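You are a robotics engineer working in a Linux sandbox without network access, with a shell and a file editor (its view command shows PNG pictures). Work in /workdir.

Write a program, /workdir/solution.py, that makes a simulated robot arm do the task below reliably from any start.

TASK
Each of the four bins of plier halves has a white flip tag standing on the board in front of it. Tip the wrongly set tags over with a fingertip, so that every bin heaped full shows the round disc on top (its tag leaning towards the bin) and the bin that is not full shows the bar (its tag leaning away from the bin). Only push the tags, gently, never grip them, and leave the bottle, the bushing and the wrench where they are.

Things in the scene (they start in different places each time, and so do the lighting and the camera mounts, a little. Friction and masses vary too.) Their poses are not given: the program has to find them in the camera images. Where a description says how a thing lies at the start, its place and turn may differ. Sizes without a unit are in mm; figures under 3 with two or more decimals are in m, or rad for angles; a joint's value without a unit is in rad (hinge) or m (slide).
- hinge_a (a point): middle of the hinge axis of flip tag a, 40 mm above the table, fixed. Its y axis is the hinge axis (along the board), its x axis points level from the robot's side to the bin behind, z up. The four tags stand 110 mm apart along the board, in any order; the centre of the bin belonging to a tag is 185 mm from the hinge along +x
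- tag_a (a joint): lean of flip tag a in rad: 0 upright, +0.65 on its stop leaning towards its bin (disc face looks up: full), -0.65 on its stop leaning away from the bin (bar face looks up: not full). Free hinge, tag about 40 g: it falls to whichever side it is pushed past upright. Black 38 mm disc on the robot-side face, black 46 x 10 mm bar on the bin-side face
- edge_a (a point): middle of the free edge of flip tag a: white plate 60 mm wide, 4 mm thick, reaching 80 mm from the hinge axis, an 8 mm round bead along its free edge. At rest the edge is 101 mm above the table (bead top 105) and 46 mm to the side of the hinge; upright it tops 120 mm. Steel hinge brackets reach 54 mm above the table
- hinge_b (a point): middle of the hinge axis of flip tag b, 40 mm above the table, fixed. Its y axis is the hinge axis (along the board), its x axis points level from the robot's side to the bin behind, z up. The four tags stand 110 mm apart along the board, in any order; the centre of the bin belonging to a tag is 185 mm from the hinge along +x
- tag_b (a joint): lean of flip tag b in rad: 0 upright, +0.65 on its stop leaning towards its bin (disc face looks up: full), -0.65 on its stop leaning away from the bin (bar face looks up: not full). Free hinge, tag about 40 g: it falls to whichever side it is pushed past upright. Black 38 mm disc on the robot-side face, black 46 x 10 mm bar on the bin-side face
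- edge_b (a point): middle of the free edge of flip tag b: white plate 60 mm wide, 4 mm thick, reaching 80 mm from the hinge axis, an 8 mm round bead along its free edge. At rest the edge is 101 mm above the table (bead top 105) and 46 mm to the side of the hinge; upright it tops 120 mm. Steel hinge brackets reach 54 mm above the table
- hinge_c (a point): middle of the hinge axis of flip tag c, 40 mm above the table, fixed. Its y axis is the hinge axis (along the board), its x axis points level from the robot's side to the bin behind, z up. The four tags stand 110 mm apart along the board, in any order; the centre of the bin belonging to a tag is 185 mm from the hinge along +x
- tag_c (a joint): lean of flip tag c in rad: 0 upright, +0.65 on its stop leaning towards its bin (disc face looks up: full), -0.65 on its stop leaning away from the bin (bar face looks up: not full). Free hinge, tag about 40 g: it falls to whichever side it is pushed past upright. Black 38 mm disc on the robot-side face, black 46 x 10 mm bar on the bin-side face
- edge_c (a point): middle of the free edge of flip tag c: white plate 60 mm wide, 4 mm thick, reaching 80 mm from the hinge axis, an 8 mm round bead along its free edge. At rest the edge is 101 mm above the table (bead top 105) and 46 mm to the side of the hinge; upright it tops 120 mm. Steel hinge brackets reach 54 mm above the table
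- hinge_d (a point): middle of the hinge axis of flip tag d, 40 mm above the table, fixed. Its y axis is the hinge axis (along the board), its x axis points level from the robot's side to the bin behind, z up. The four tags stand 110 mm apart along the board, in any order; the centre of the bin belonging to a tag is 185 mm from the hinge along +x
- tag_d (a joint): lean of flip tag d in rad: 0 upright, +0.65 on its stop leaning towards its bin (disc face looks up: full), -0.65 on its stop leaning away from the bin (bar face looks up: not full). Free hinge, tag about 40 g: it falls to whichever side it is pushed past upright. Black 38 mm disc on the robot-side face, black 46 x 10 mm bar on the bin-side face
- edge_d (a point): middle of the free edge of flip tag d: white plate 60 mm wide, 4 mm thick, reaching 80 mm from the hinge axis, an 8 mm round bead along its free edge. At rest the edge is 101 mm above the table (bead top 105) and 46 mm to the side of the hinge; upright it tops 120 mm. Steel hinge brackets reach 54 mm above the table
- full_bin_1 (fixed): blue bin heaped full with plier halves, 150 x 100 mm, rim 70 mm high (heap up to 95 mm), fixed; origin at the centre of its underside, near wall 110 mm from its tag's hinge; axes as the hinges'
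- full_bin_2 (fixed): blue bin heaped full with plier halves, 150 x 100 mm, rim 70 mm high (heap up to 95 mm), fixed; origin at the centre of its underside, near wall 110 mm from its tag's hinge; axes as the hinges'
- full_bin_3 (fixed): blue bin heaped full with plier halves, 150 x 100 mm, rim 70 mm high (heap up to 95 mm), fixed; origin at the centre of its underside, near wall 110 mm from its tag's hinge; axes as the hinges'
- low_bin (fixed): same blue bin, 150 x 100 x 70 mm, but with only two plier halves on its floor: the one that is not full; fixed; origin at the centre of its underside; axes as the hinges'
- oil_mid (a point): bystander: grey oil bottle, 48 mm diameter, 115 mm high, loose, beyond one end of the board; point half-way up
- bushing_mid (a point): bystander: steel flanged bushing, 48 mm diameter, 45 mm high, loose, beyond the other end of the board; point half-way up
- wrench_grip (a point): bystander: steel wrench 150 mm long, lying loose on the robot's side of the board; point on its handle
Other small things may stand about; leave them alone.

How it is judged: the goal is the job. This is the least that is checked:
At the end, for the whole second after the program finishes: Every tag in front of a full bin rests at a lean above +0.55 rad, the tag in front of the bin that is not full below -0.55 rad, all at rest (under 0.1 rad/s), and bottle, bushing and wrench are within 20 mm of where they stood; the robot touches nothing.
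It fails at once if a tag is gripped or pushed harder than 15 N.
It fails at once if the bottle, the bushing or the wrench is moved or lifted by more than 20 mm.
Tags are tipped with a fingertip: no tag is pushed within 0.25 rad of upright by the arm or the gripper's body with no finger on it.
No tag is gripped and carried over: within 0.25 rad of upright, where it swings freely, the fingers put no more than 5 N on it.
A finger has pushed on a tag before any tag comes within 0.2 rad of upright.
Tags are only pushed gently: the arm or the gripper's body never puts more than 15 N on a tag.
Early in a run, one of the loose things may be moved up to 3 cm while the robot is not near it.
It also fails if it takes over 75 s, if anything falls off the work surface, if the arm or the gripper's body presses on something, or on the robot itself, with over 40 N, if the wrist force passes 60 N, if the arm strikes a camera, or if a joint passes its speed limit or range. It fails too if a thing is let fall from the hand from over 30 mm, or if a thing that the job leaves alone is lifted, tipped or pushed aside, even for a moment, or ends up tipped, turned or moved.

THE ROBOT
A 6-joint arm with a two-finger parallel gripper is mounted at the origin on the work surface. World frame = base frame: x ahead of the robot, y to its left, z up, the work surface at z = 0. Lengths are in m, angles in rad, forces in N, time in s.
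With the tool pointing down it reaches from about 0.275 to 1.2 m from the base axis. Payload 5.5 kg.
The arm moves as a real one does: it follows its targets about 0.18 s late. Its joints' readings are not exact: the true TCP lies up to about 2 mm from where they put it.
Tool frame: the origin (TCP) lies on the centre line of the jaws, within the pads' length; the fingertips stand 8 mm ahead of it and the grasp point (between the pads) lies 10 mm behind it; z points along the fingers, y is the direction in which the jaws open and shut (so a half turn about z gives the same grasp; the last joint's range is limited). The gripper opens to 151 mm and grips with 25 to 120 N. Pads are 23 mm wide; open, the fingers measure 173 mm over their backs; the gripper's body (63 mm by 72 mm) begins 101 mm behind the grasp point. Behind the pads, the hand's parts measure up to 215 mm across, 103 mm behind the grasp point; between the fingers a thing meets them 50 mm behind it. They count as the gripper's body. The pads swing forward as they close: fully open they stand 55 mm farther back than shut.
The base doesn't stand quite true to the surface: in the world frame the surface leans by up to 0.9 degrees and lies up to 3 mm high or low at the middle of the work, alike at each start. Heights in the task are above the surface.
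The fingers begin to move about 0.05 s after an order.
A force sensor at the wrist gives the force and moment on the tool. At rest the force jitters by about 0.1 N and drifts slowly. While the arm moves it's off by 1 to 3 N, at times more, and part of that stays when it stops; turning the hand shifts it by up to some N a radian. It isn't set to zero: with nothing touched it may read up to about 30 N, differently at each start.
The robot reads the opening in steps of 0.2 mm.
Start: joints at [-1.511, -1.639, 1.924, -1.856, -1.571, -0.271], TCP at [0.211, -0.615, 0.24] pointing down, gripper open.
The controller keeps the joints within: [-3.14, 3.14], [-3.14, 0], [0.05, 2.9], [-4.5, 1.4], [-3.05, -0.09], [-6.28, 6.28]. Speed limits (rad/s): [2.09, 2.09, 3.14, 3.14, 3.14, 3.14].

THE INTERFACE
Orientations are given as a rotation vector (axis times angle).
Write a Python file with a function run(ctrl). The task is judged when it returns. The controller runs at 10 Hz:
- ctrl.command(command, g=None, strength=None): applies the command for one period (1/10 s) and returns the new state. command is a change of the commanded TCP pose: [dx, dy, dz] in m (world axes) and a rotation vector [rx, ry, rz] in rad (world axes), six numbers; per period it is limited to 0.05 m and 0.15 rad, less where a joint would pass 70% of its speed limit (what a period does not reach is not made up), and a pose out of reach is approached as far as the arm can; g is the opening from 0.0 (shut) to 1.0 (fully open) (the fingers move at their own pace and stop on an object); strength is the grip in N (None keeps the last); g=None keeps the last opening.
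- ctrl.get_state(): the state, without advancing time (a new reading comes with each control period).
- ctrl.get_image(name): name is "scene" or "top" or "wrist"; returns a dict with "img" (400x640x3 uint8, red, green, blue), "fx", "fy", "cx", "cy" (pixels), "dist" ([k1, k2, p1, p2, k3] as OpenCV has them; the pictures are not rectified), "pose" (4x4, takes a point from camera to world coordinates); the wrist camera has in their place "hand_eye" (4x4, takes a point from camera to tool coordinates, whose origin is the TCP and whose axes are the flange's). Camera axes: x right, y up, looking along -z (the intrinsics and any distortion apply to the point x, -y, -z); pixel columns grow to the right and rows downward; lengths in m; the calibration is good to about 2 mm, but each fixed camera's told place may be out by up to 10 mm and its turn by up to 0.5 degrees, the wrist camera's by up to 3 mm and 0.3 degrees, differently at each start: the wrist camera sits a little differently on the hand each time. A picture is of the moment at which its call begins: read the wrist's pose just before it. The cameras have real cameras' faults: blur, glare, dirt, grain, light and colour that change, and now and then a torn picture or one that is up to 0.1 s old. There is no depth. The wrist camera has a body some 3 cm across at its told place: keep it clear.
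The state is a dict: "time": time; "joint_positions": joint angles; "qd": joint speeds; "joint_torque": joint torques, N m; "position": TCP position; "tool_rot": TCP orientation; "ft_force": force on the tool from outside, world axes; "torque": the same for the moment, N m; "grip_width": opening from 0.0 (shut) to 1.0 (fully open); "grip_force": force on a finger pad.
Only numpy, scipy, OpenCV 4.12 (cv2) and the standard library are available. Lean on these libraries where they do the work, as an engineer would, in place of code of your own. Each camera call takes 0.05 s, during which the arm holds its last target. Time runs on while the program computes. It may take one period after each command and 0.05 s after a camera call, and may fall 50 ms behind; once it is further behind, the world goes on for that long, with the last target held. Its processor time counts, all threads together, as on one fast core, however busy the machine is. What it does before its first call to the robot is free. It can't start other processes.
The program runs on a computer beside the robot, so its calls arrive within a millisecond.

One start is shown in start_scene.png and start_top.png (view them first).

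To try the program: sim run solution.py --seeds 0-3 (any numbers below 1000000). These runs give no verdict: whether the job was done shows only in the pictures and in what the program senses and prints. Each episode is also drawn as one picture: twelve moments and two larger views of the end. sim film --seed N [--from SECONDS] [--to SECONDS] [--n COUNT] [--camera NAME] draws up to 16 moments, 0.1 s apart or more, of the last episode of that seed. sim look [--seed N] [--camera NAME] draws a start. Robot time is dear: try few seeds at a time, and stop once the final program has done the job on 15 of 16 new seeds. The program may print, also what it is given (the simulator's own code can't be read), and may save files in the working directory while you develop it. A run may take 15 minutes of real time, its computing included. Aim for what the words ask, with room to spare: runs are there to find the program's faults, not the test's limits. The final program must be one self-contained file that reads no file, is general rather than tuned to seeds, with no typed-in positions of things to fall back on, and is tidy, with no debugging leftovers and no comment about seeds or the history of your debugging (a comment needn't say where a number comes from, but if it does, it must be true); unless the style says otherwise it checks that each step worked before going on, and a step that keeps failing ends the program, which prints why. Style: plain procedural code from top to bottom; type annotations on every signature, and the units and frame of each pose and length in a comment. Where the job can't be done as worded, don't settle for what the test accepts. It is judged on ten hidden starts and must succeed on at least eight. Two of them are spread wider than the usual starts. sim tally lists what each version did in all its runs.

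View /workdir/start_scene.png

View /workdir/start_top.png

```bash
cd /workdir; ls -la; sim --help; sim run --help; sim look --help; sim film --help; nproc; python3 -c "import cv2,scipy;print(cv2.__version__,scipy.__version__)"
```

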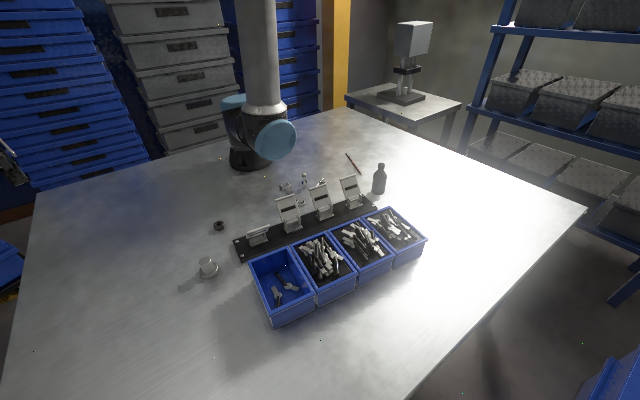

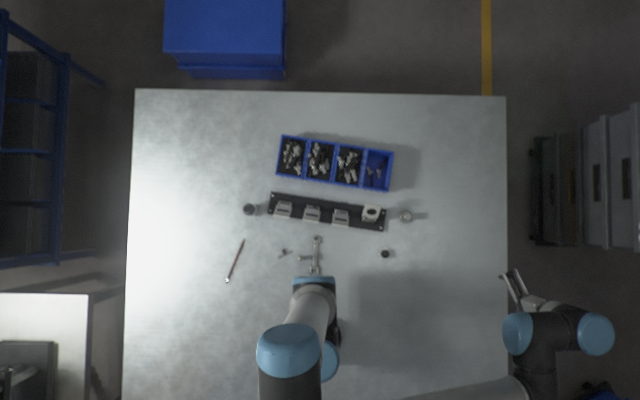

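```text
total 576
drwxr-xr-x  3 agent agent   4096 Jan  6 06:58 .
drwxr-xr-x 23 root  root    4096 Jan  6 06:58 ..
drwxr-xr-x  2 agent agent   4096 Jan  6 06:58 pics
-rw-r--r--  1 agent agent 280307 Jan  1  1970 start_scene.png
-rw-r--r--  1 agent agent 292506 Jan  1  1970 start_top.png
usage: sim [-h] {run,look,film,tally} ...

positional arguments:
  {run,look,film,tally}

options:
  -h, --help            show this help message and exit
usage: sim run [-h] [--seeds SEEDS] [--film] program

positional arguments:
  program

options:
  -h, --help     show this help message and exit
  --seeds SEEDS
  --film
usage: sim look [-h] [--seed SEED] [--camera CAMERA]

options:
  -h, --help       show this help message and exit
  --seed SEED
  --camera CAMERA
usage: sim film [-h] [--seed SEED] [--from START] [--to STOP] [--n N]
                [--camera CAMERA]

options:
  -h, --help       show this help message and exit
  --seed SEED
  --from START
  --to STOP
  --n N
  --camera CAMERA
4
4.12.0 1.16.1
```

```bash
cd /workdir; mkdir -p dev; cat > dev/probe.py <<'E'
import numpy as np, cv2, pickle, time
def run(ctrl):
    np.set_printoptions(precision=4,suppress=True)
    s=ctrl.get_state(); print(s)
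    d={}
    for n in ("top","scene","wrist"):
        im=ctrl.get_image(n); d[n]=im
        print(n,{k:v for k,v in im.items() if k!='img'})
    d['s']=s
    pickle.dump(d,open(f'/workdir/dev/p_{int(time.time()*1000)}.pkl','wb'))
E
sim run dev/probe.py --seeds 0; for s in 1 2 3 4 5 6; do sim look --seed $s --camera top; done; ls pics dev
```

```text
seed 0: ran (1.45 s)
  peaks (forces smoothed over 0.04 s; joint_speed as a share of its limit): {'wrist_N': 0.03, 'joint_speed': 0.0}
  printed:
    {'time': 0.0, 'joint_positions': array([-1.511 , -1.6387,  1.9242, -1.8563, -1.5708, -0.2711]), 'qd': array([ 0.0007, -0.0006, -0.0027, -0.0007, -0.0022, -0.0002]), 'joint_torque': array([  0.2372, -40.7215, -47.1108,  -4.511 ,   0.0005,   0.0015]), 'position': array([ 0.2111, -0.6148,  0.24  ]), 'tool_rot': array([-2.5569,  1.8253,  0.    ]), 'ft_force': array([  7.5662,  14.6858, -24.6079]), 'torque': array([ 0.4913, -0.0221,  0.1386]), 'grip_force': 0.0, 'grip_width': 0.9998938992042441}
    top {'fx': 385.01666666666665, 'fy': 385.1333333333334, 'cx': 322.5444444444445, 'cy': 201.2722222222222, 'dist': array([ 0.0059, -0.0444, -0.0001, -0.0001,  0.03  ]), 'pose': array([[-0.0102,  0.998 , -0.0626,  0.4287],
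           [-0.9999, -0.0098,  0.0072, -0.009 ],
           [ 0.0066,  0.0627,  0.998 ,  1.4977],
           [ 0.    ,  0.    ,  0.    ,  1.    ]])}
    scene {'fx': 273.99999999999994, 'fy': 273.99999999999994, 'cx': 319.5, 'cy': 199.5, 'dist': array([-0.0076,  0.0103,  0.    ,  0.    ,  0.    ]), 'pose': array([[ 0.5557, -0.5317,  0.6391,  1.0248],
           [ 0.8314,  0.356 , -0.4267, -0.355 ],
           [-0.0007,  0.7685,  0.6398,  0.6077],
           [ 0.    ,  0.    ,  0.    ,  1.    ]])}
    wrist {'fx': 443.9, 'fy': 443.9, 'cx': 323.68, 'cy': 209.23, 'dist': array([0.1572, 0.    , 0.    , 0.    , 0.    ]), 'hand_eye': array([[ 0.0006,  0.9494,  0.314 ,  0.0841],
           [ 1.    , -0.0001, -0.0016, -0.0101],
           [-0.0015,  0.314 , -0.9494, -0.2142],
           [ 0.    ,  0.    ,  0.    ,  1.    ]])}
1 run
picture: /workdir/pics/look_1.png
picture: /workdir/pics/look_2.png
picture: /workdir/pics/look_3.png
picture: /workdir/pics/look_4.png
picture: /workdir/pics/look_5.png
picture: /workdir/pics/look_6.png
dev:
p_1799218732175.pkl
probe.py

pics:
look_1.png
look_2.png
look_3.png
look_4.png
look_5.png
look_6.png
```

```bash
cd /workdir; python3 -c "
import cv2,numpy as np,pickle,glob
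ims=[cv2.imread(f'pics/look_{i}.png') for i in range(1,7)]
print(ims[0].shape)
cv2.imwrite('dev/m.png',np.vstack([np.hstack(ims[i:i+2]) for i in (0,2,4)]))
d=pickle.load(open(glob.glob('dev/p_*')[0],'rb'))
cv2.imwrite('dev/w.png',np.vstack([d['wrist']['img'][...,::-1],cv2.resize(d['top']['img'][100:300,160:480,::-1],None,fx=2,fy=2,interpolation=cv2.INTER_CUBIC)]))
"
```

View /workdir/dev/m.png

View /workdir/dev/w.png

```text
(400, 640, 3)
```

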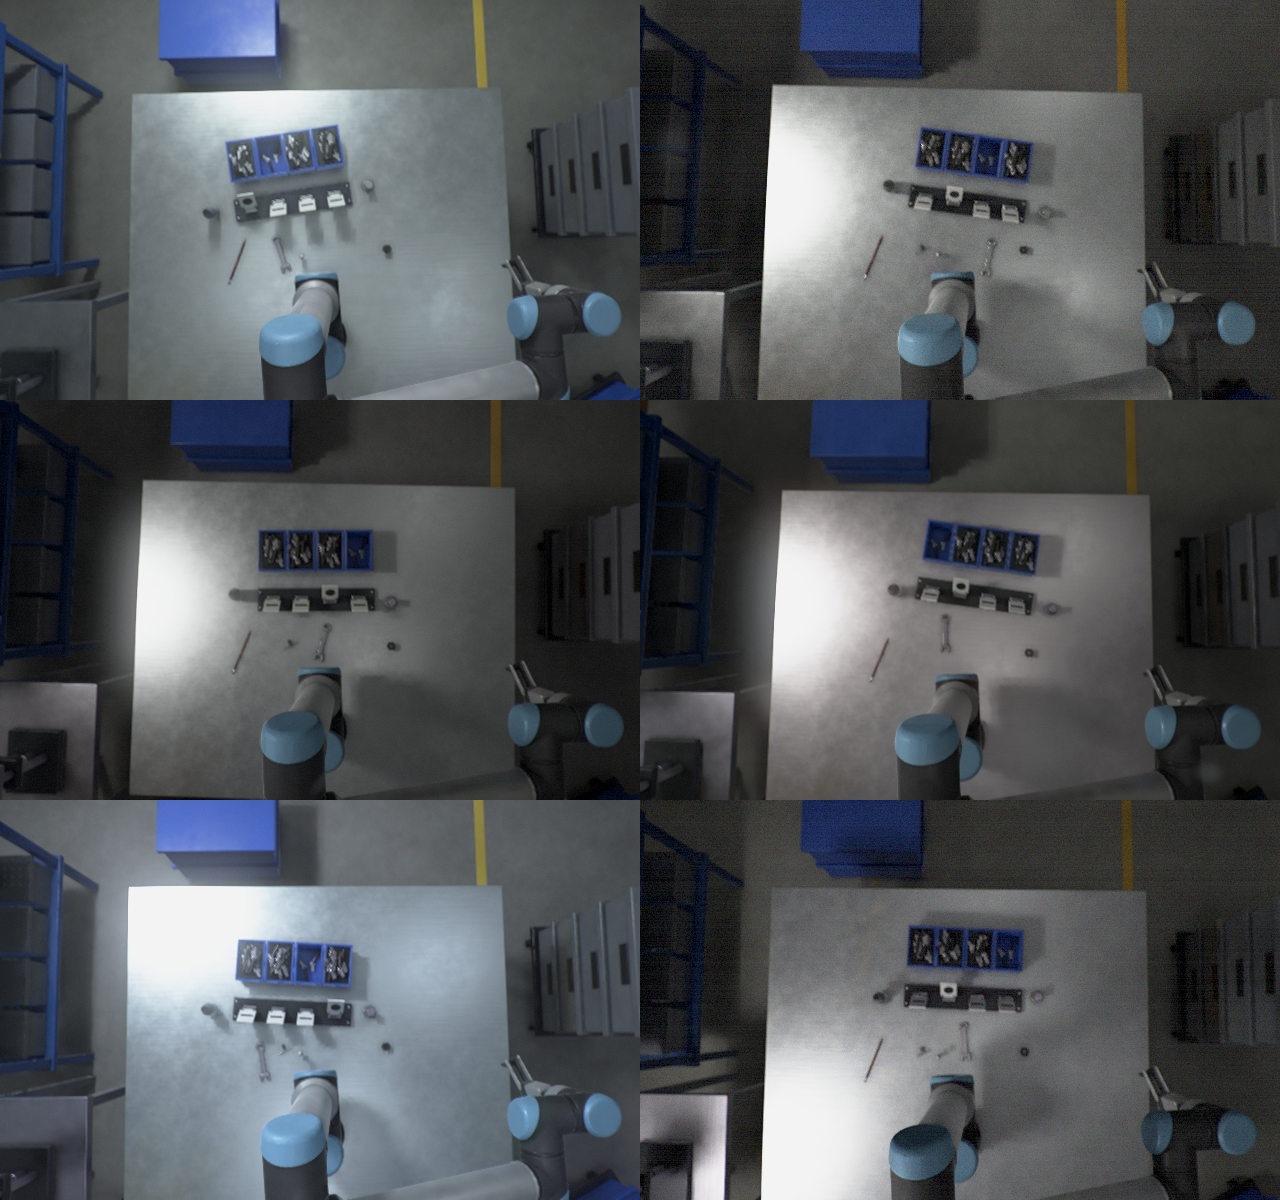

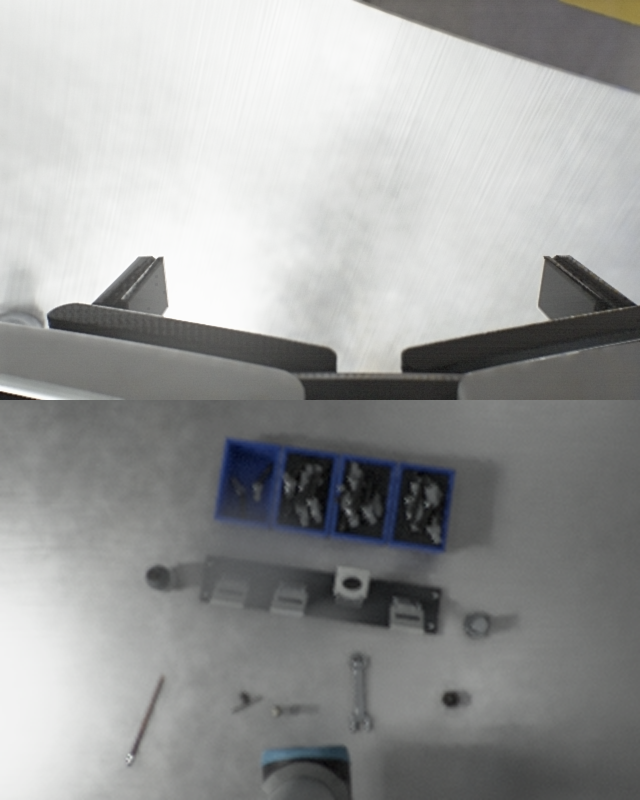

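```bash
cd /workdir; cat > dev/base.py <<'E'
import numpy as np, cv2, pickle, time
from scipy.spatial.transform import Rotation as Rot
def tcp(s):
    T=np.eye(4);T[:3,:3]=Rot.from_rotvec(s['tool_rot']).as_matrix();T[:3,3]=s['position'];return T
def shot(ctrl,n):
    s=ctrl.get_state();v=dict(ctrl.get_image(n))
    if n=='wrist': v['pose']=tcp(s)@v['hand_eye']
    return v
def project(v,P):
    c=(P-v['pose'][:3,3])@v['pose'][:3,:3]*[1,-1,-1]
    x=c[...,0]/c[...,2];y=c[...,1]/c[...,2];r=x*x+y*y;k1,k2,p1,p2,k3=v['dist']
    f=1+r*(k1+r*(k2+r*k3))
    return np.stack([v['fx']*(x*f+2*p1*x*y+p2*(r+2*x*x))+v['cx'],v['fy']*(y*f+p1*(r+2*y*y)+2*p2*x*y)+v['cy']],-1).astype(np.float32)
def blue(img):
    f=cv2.GaussianBlur(img.astype(np.float32),(0,0),.7)
    return np.clip((f[...,2]-np.maximum(f[...,0],f[...,1]))/(f[...,2]+15),0,1)
def coarse(v):
    st=.004;xs=np.arange(.3,1.05,st);ys=np.arange(-.55,.55,st)
    X,Y=np.meshgrid(xs,ys,indexing='ij');m=cv2.remap(blue(v['img']),project(v,np.dstack([X,Y,X*0+.07])),None,cv2.INTER_LINEAR)
    u=np.arange(-65,66)*st;U,V=np.meshgrid(u[20:-20],u,indexing='ij');best=(-1,)
    for a in np.radians(np.arange(-30,31,1.5)):
        x=U*np.cos(a)+V*np.sin(a);y=-U*np.sin(a)+V*np.cos(a)
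        d=np.maximum(abs(x)-.075,abs(abs(abs(y)-.11)-.055)-.05)
        t=(np.exp(-(d/.006)**2)+.25*(d<0)).astype(np.float32)
        r=cv2.matchTemplate(m,t,cv2.TM_CCOEFF_NORMED);i,j=np.unravel_index(r.argmax(),r.shape)
        if r[i,j]>best[0]:best=(r[i,j],xs[i+45]-.185*np.cos(a),ys[j+65]-.185*np.sin(a),a)
    return best
def down(a): return Rot.from_euler('z',a)*Rot.from_euler('x',np.pi)
def move(ctrl,cmd,p,R,v=.3,g=None,hold=6):
    dp=p-cmd[0];dr=(R*cmd[1].inv()).as_rotvec()
    n=int(np.ceil(max(np.linalg.norm(dp)/v,np.linalg.norm(dr)/.7,.3)*15))
    w=np.diff((1-np.cos(np.linspace(0,np.pi,n+1)))/2)
    for k in w: s=ctrl.command(np.r_[dp,dr]*k,g=g,strength=25)
    for k in range(hold): s=ctrl.command(np.zeros(6))
    cmd[:]=[p,R];print('err',s['time'],(s['position']-p)*1000,(Rot.from_rotvec(s['tool_rot'])*R.inv()).magnitude(),s['joint_positions'])
E
cat dev/base.py > dev/gather.py; cat >> dev/gather.py <<'E'
def run(ctrl):
    np.set_printoptions(precision=3,suppress=True)
    s=ctrl.get_state();cmd=[s['position'].copy(),Rot.from_rotvec(s['tool_rot'])]
    d={'top':shot(ctrl,'top'),'scene':shot(ctrl,'scene')}
    c=coarse(d['top']);print(c);d['c']=c
    Rz=Rot.from_euler('z',c[3]);o=np.array([c[1],c[2],0])
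    d['w']=[]
    for p,g in (([.08,0,.33],1),([.06,.11,.24],1),([.06,-.11,.24],1),([-.08,-.165,.17],0),([0.03,-.165,.17],0)):
        move(ctrl,cmd,o+Rz.apply(p),down(c[3]),g=g,hold=6 if g else 12)
        d['w'].append(shot(ctrl,'wrist'))
    d['scene2']=shot(ctrl,'scene')
    pickle.dump(d,open(f'/workdir/dev/g_{int(time.time()*1000)}.pkl','wb'))
E
cd dev; python3 -c "
from base import *;import glob
v=pickle.load(open(glob.glob('p_*')[0],'rb'))['top'];t=time.time();print(coarse(v),time.time()-t)
for i in range(1,7):
  v['img']=cv2.imread(f'../pics/look_{i}.png')[...,::-1];print(coarse(v))
"
```

```text
(np.float32(0.7908075), np.float64(0.5372776569898999), np.float64(-0.009059623967556878), np.float64(-0.15707963267948966)) 0.061475515365600586
(np.float32(0.7554898), np.float64(0.5172776569898999), np.float64(0.09305962396755785), np.float64(0.15707963267948966))
(np.float32(0.71450746), np.float64(0.5092776569898999), np.float64(-0.0330596239675569), np.float64(-0.15707963267948966))
(np.float32(0.71658474), np.float64(0.5270000000000004), np.float64(0.006000000000000449), np.float64(0.0))
(np.float32(0.7182053), np.float64(0.5372776569898999), np.float64(-0.05705962396755692), np.float64(-0.15707963267948966))
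(np.float32(0.7423425), np.float64(0.4792535360704042), np.float64(0.09568215190494513), np.float64(-0.05235987755982989))
(np.float32(0.74109143), np.float64(0.5312535360704043), np.float64(-0.020317848095054974), np.float64(-0.05235987755982989))
```

```bash
cd /workdir; sim run dev/gather.py --seeds 0-2; ls pics dev; cd dev; python3 -c "
from base import *;import glob
rows=[]
for f in sorted(glob.glob('g_*')):
  d=pickle.load(open(f,'rb'));rows.append(np.vstack([w['img'] for w in d['w'][:2]]+[d['w'][3]['img'],d['scene2']['img']]))
cv2.imwrite('m.png',np.hstack(rows)[...,::-1])"
```

View /workdir/dev/m.png

```text
seed 0: ran (13.1 s)
  peaks (forces smoothed over 0.04 s; joint_speed as a share of its limit): {'wrist_N': 1.65, 'joint_speed': 0.28}
  printed:
    (np.float32(0.7908075), np.float64(0.5372776569898999), np.float64(-0.009059623967556878), np.float64(-0.15707963267948966))
    err 4.4 [-0.011 -0.01  -0.013] 6.901666698266141e-05 [-0.321 -1.728  1.841 -1.684 -1.571 -0.164]
    err 5.85 [ 0.031 -0.052  0.066] 6.063709777799759e-05 [-0.138 -1.691  1.971 -1.851 -1.571  0.019]
    err 7.7 [0.025 0.002 0.047] 7.466720282508555e-05 [-0.514 -1.74   2.012 -1.843 -1.571 -0.357]
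    err 9.85 [ 0.002 -0.05   0.012] 5.731361579565723e-05 [-0.741 -1.961  2.293 -1.903 -1.571 -0.583]
    err 11.7 [ 0.032 -0.045  0.046] 0.00010147156107923456 [-0.626 -1.74   2.142 -1.973 -1.571 -0.469]
seed 1: ran (13.5 s)
  peaks (forces smoothed over 0.04 s; joint_speed as a share of its limit): {'wrist_N': 1.65, 'joint_speed': 0.32}
  printed:
    (np.float32(0.7931376), np.float64(0.5085827006458454), np.float64(0.11785265443929102), np.float64(0.1308996938995747))
    err 4.9 [-0.012  0.03   0.008] 5.7850276179797216e-05 [-0.078 -1.754  1.863 -1.68  -1.571 -0.209]
    err 6.35 [ 0.01  -0.035  0.005] 4.2335758365024384e-05 [ 0.107 -1.725  1.999 -1.846 -1.571 -0.023]
    err 8.1 [0.014 0.018 0.017] 4.378908601199435e-05 [-0.275 -1.759  2.027 -1.839 -1.571 -0.406]
    err 10.25 [-0.011  0.039  0.019] 6.771017386999479e-05 [-0.517 -1.975  2.301 -1.896 -1.571 -0.648]
    err 12.1 [-0.026  0.009  0.017] 4.373193802884046e-05 [-0.39  -1.755  2.154 -1.97  -1.571 -0.521]
seed 2: ran (12.8 s)
  peaks (forces smoothed over 0.04 s; joint_speed as a share of its limit): {'wrist_N': 1.64, 'joint_speed': 0.28}
  printed:
    (np.float32(0.75563633), np.float64(0.5165827006458454), np.float64(-0.03785265443929007), np.float64(-0.1308996938995747))
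    err 4.2 [-0.022 -0.026  0.041] 0.00010233353958330926 [-0.376 -1.761  1.868 -1.678 -1.571 -0.245]
    err 5.65 [-0.032 -0.057  0.041] 3.3343047667375434e-05 [-0.191 -1.738  2.011 -1.843 -1.571 -0.06 ]
    err 7.4 [-0.004  0.034  0.018] 9.804228521706184e-05 [-0.572 -1.759  2.027 -1.839 -1.571 -0.441]
    err 9.55 [-0.015 -0.027  0.019] 7.840759184990248e-05 [-0.821 -1.968  2.297 -1.9   -1.571 -0.69 ]
    err 11.4 [-0.034 -0.     0.026] 5.598153195714532e-05 [-0.687 -1.751  2.151 -1.971 -1.571 -0.556]
seed 0 drawn, picture: /workdir/pics/film_4_0.png
seed 1 drawn, picture: /workdir/pics/film_4_1.png
seed 2 drawn, picture: /workdir/pics/film_4_2.png
3 run
dev:
base.py
g_1799218838889.pkl
g_1799218839754.pkl
g_1799218839889.pkl
gather.py
m.png
p_1799218732175.pkl
probe.py
w.png

pics:
film_4_0.png
film_4_1.png
film_4_2.png
look_1.png
look_2.png
look_3.png
look_4.png
look_5.png
look_6.png
```

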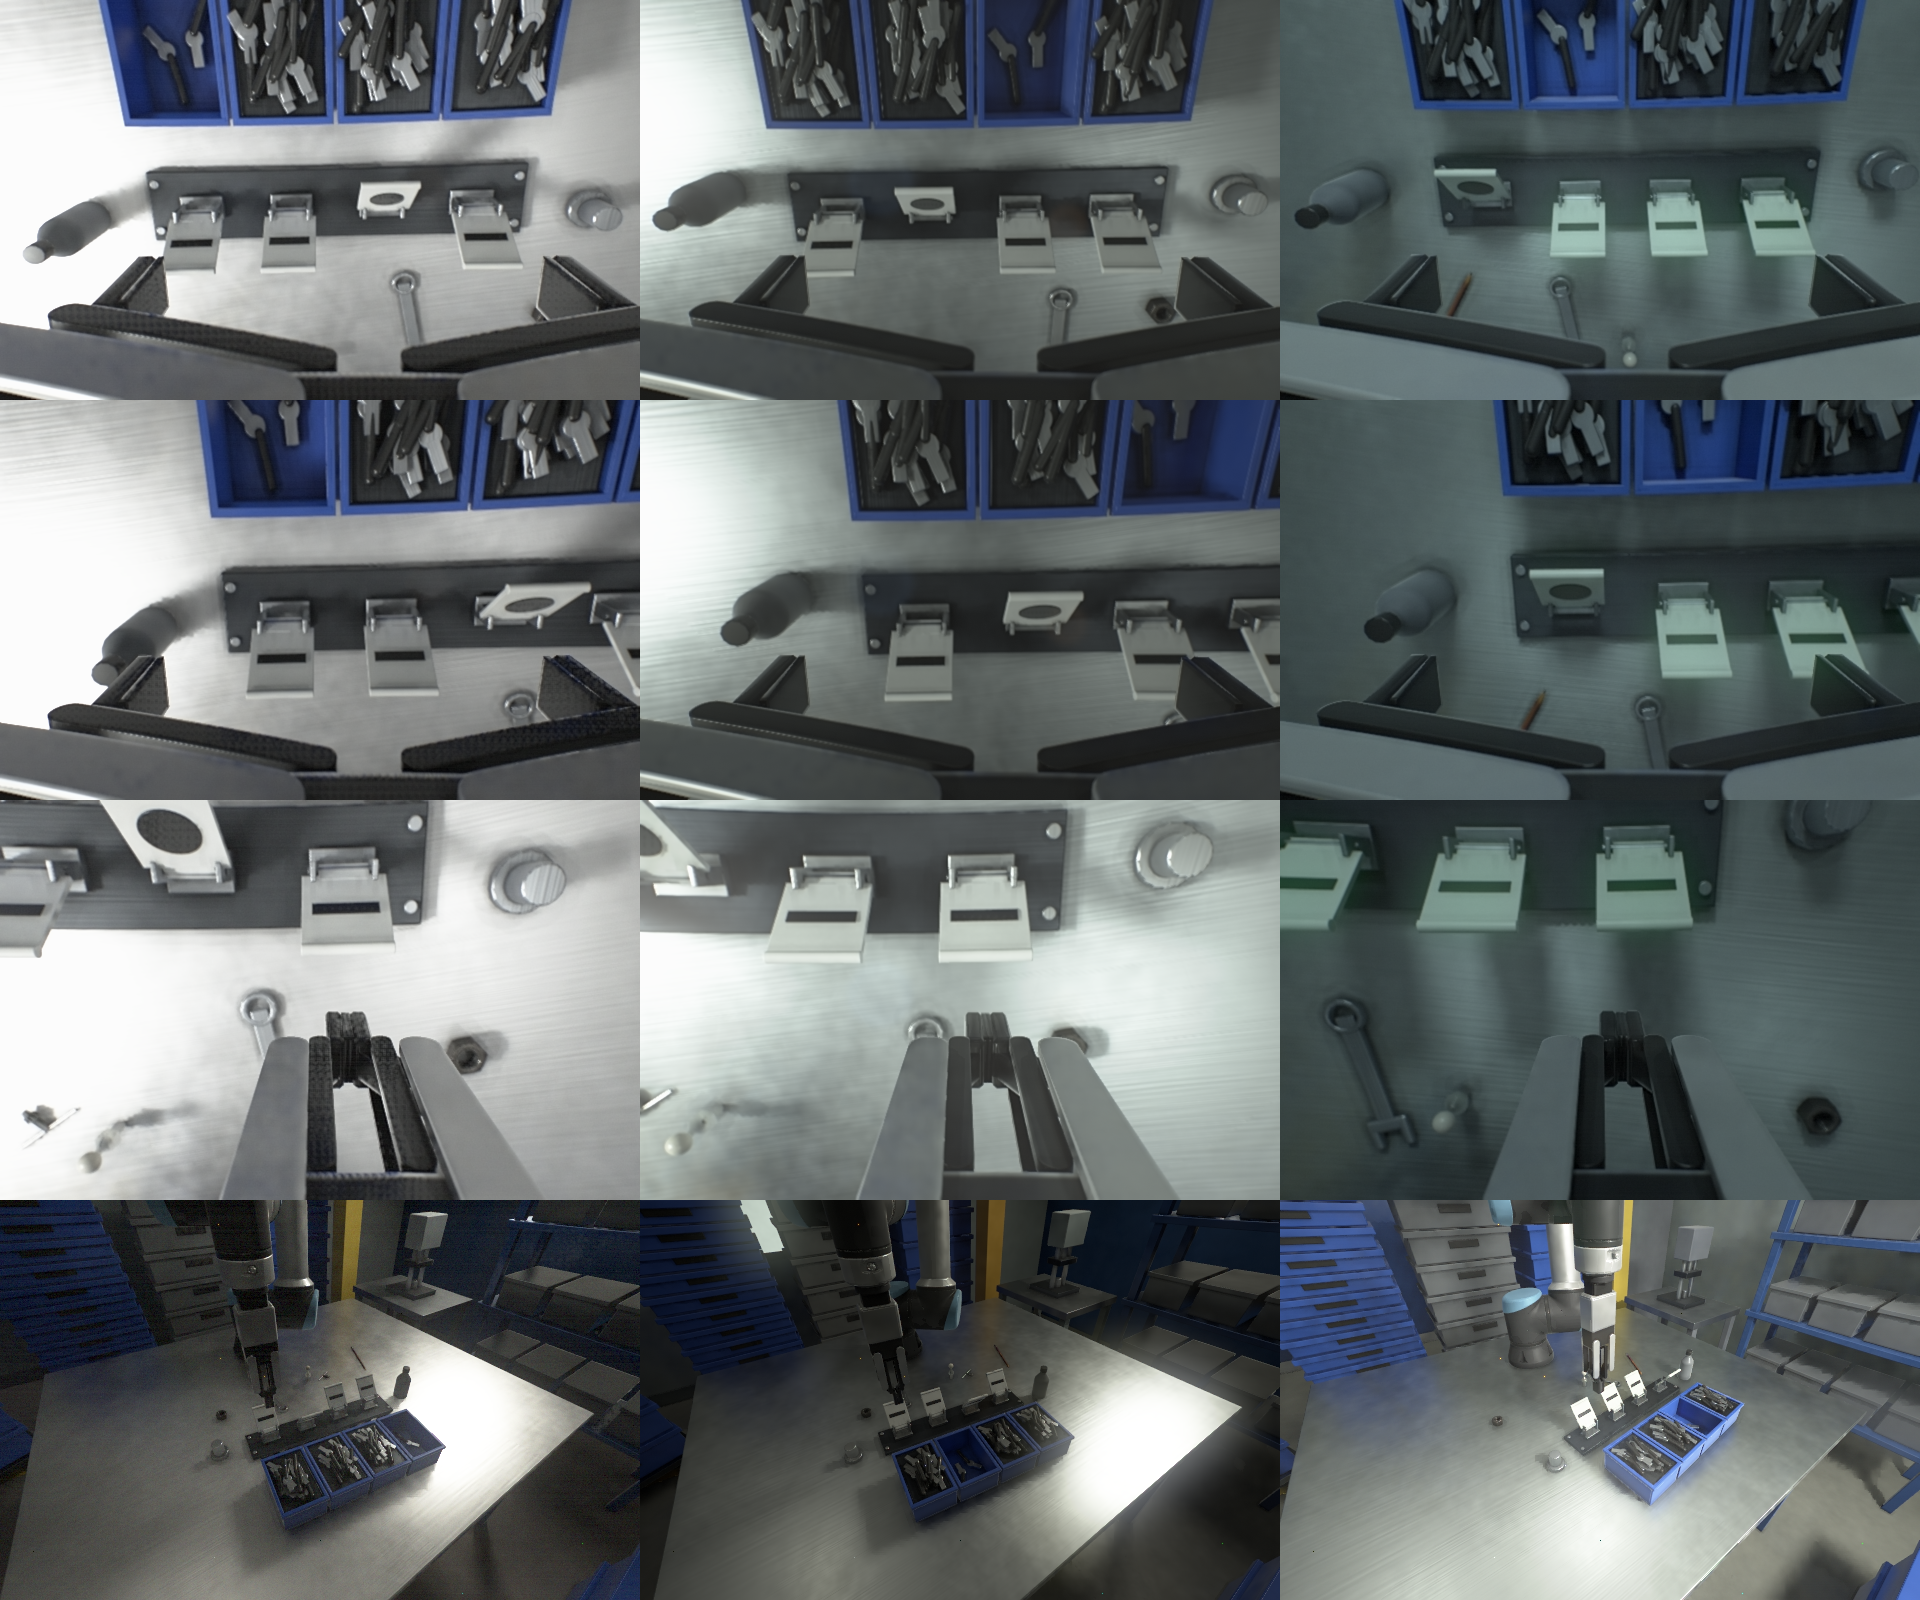

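```bash
cd /workdir/dev; cat > meas.py <<'E'
from base import *;import glob
from scipy.optimize import least_squares
np.set_printoptions(precision=4,suppress=True)
def ax(yaw,s):
    th=.65*s;R=Rot.from_euler('z',yaw)
    return R.apply([np.sin(th),0,np.cos(th)]),R.apply([0,1,0]),R.apply([-s*np.cos(th),0,s*np.sin(th)])
def patch(v,c,u,w,h,st=.001):
    a=np.arange(-h,h+1)*st;P=c+a[:,None,None]*u+a[None,:,None]*w
    return cv2.remap(v['img'].astype(np.float32).mean(2),project(v,P),None,cv2.INTER_LINEAR)
def tmpl(s):
    a=np.arange(-24,25);U,W=np.meshgrid(a,a,indexing='ij')
    d=np.hypot(U,W)-19 if s>0 else np.maximum(abs(U)-5,abs(W)-23)
    return cv2.GaussianBlur(np.clip(d+.5,0,1).astype(np.float32),(0,0),1)
out=[]
for f in sorted(glob.glob('g_*')):
    d=pickle.load(open(f,'rb'));_,x,y,yaw=d['c'];row=[]
    for k in range(4):
        h=np.array([x,y,.04])+Rot.from_euler('z',yaw).apply([0,(k-1.5)*.11,0]);res={}
        for s in (1,-1):
            u,w,n=ax(yaw,s);c=h+.047*u+.002*n;obs=[]
            for v in d['w']:
                r=cv2.matchTemplate(patch(v,c,u,w,50),tmpl(s),cv2.TM_CCOEFF_NORMED);i,j=np.unravel_index(r.argmax(),r.shape)
                if r[i,j]>.8: obs.append((v,project(v,c+(i-26)*.001*u+(j-26)*.001*w),r[i,j]))
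            res[s]=obs
        s=max(res,key=lambda s:sum(o[2] for o in res[s]));obs=res[s];u,w,n=ax(yaw,s)
        q=least_squares(lambda p:np.concatenate([project(v,p)-px for v,px,_ in obs]),h+.047*u,diff_step=1e-3)
        print(k,s,Rot.from_euler('z',-yaw).apply(q.x-h),np.array([o[2] for o in obs]),abs(q.fun).max())
        v=obs[-1][0] if s<0 else obs[0][0]
        im=patch(v,q.x,-u,w,200,.00025);im=cv2.cvtColor(im.astype(np.uint8),cv2.COLOR_GRAY2BGR)
        for t in range(0,401,40): cv2.line(im,(190,t),(210,t),(0,0,255));cv2.line(im,(t,195),(t,205),(0,0,255))
        row.append(im)
    out.append(np.hstack(row))
cv2.imwrite('m.png',np.vstack(out))
E
python3 meas.py
```

View /workdir/dev/m.png

```text
0 -1 [-0.0256 -0.0059  0.0323] [0.9891 0.9857 0.9807] 1.4830933
1 1 [ 0.0191 -0.0046  0.0327] [0.9778 0.9754 0.9802 0.9817 0.9708] 3.317505
2 -1 [-0.0337 -0.007   0.0243] [0.987  0.9823 0.9045] 2.2288208
3 -1 [-0.039  -0.0038  0.0174] [0.9803 0.976  0.8464] 1.9582214
0 -1 [-0.0304 -0.005   0.0333] [0.9911 0.9843 0.9817] 1.1268616
1 -1 [-0.0317 -0.0055  0.0335] [0.9851 0.9912 0.9807 0.9857] 1.5162811
2 1 [ 0.0296 -0.0021  0.0665] [0.859  0.9298 0.9848] 5.053009
3 -1 [-0.0418 -0.0026  0.0148] [0.9835 0.9854 0.8575] 1.2055054
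0 -1 [-0.0112 -0.0167  0.0315] [0.9889 0.9886 0.9673] 1.2745514
1 -1 [-0.0125 -0.016   0.0328] [0.9866 0.9864 0.9667 0.9759] 1.2157135
2 -1 [-0.0136 -0.0164  0.031 ] [0.9846 0.9855 0.9848] 2.2517242
3 1 [ 0.0322 -0.0146  0.0283] [0.971  0.9711] 0.8629608
```

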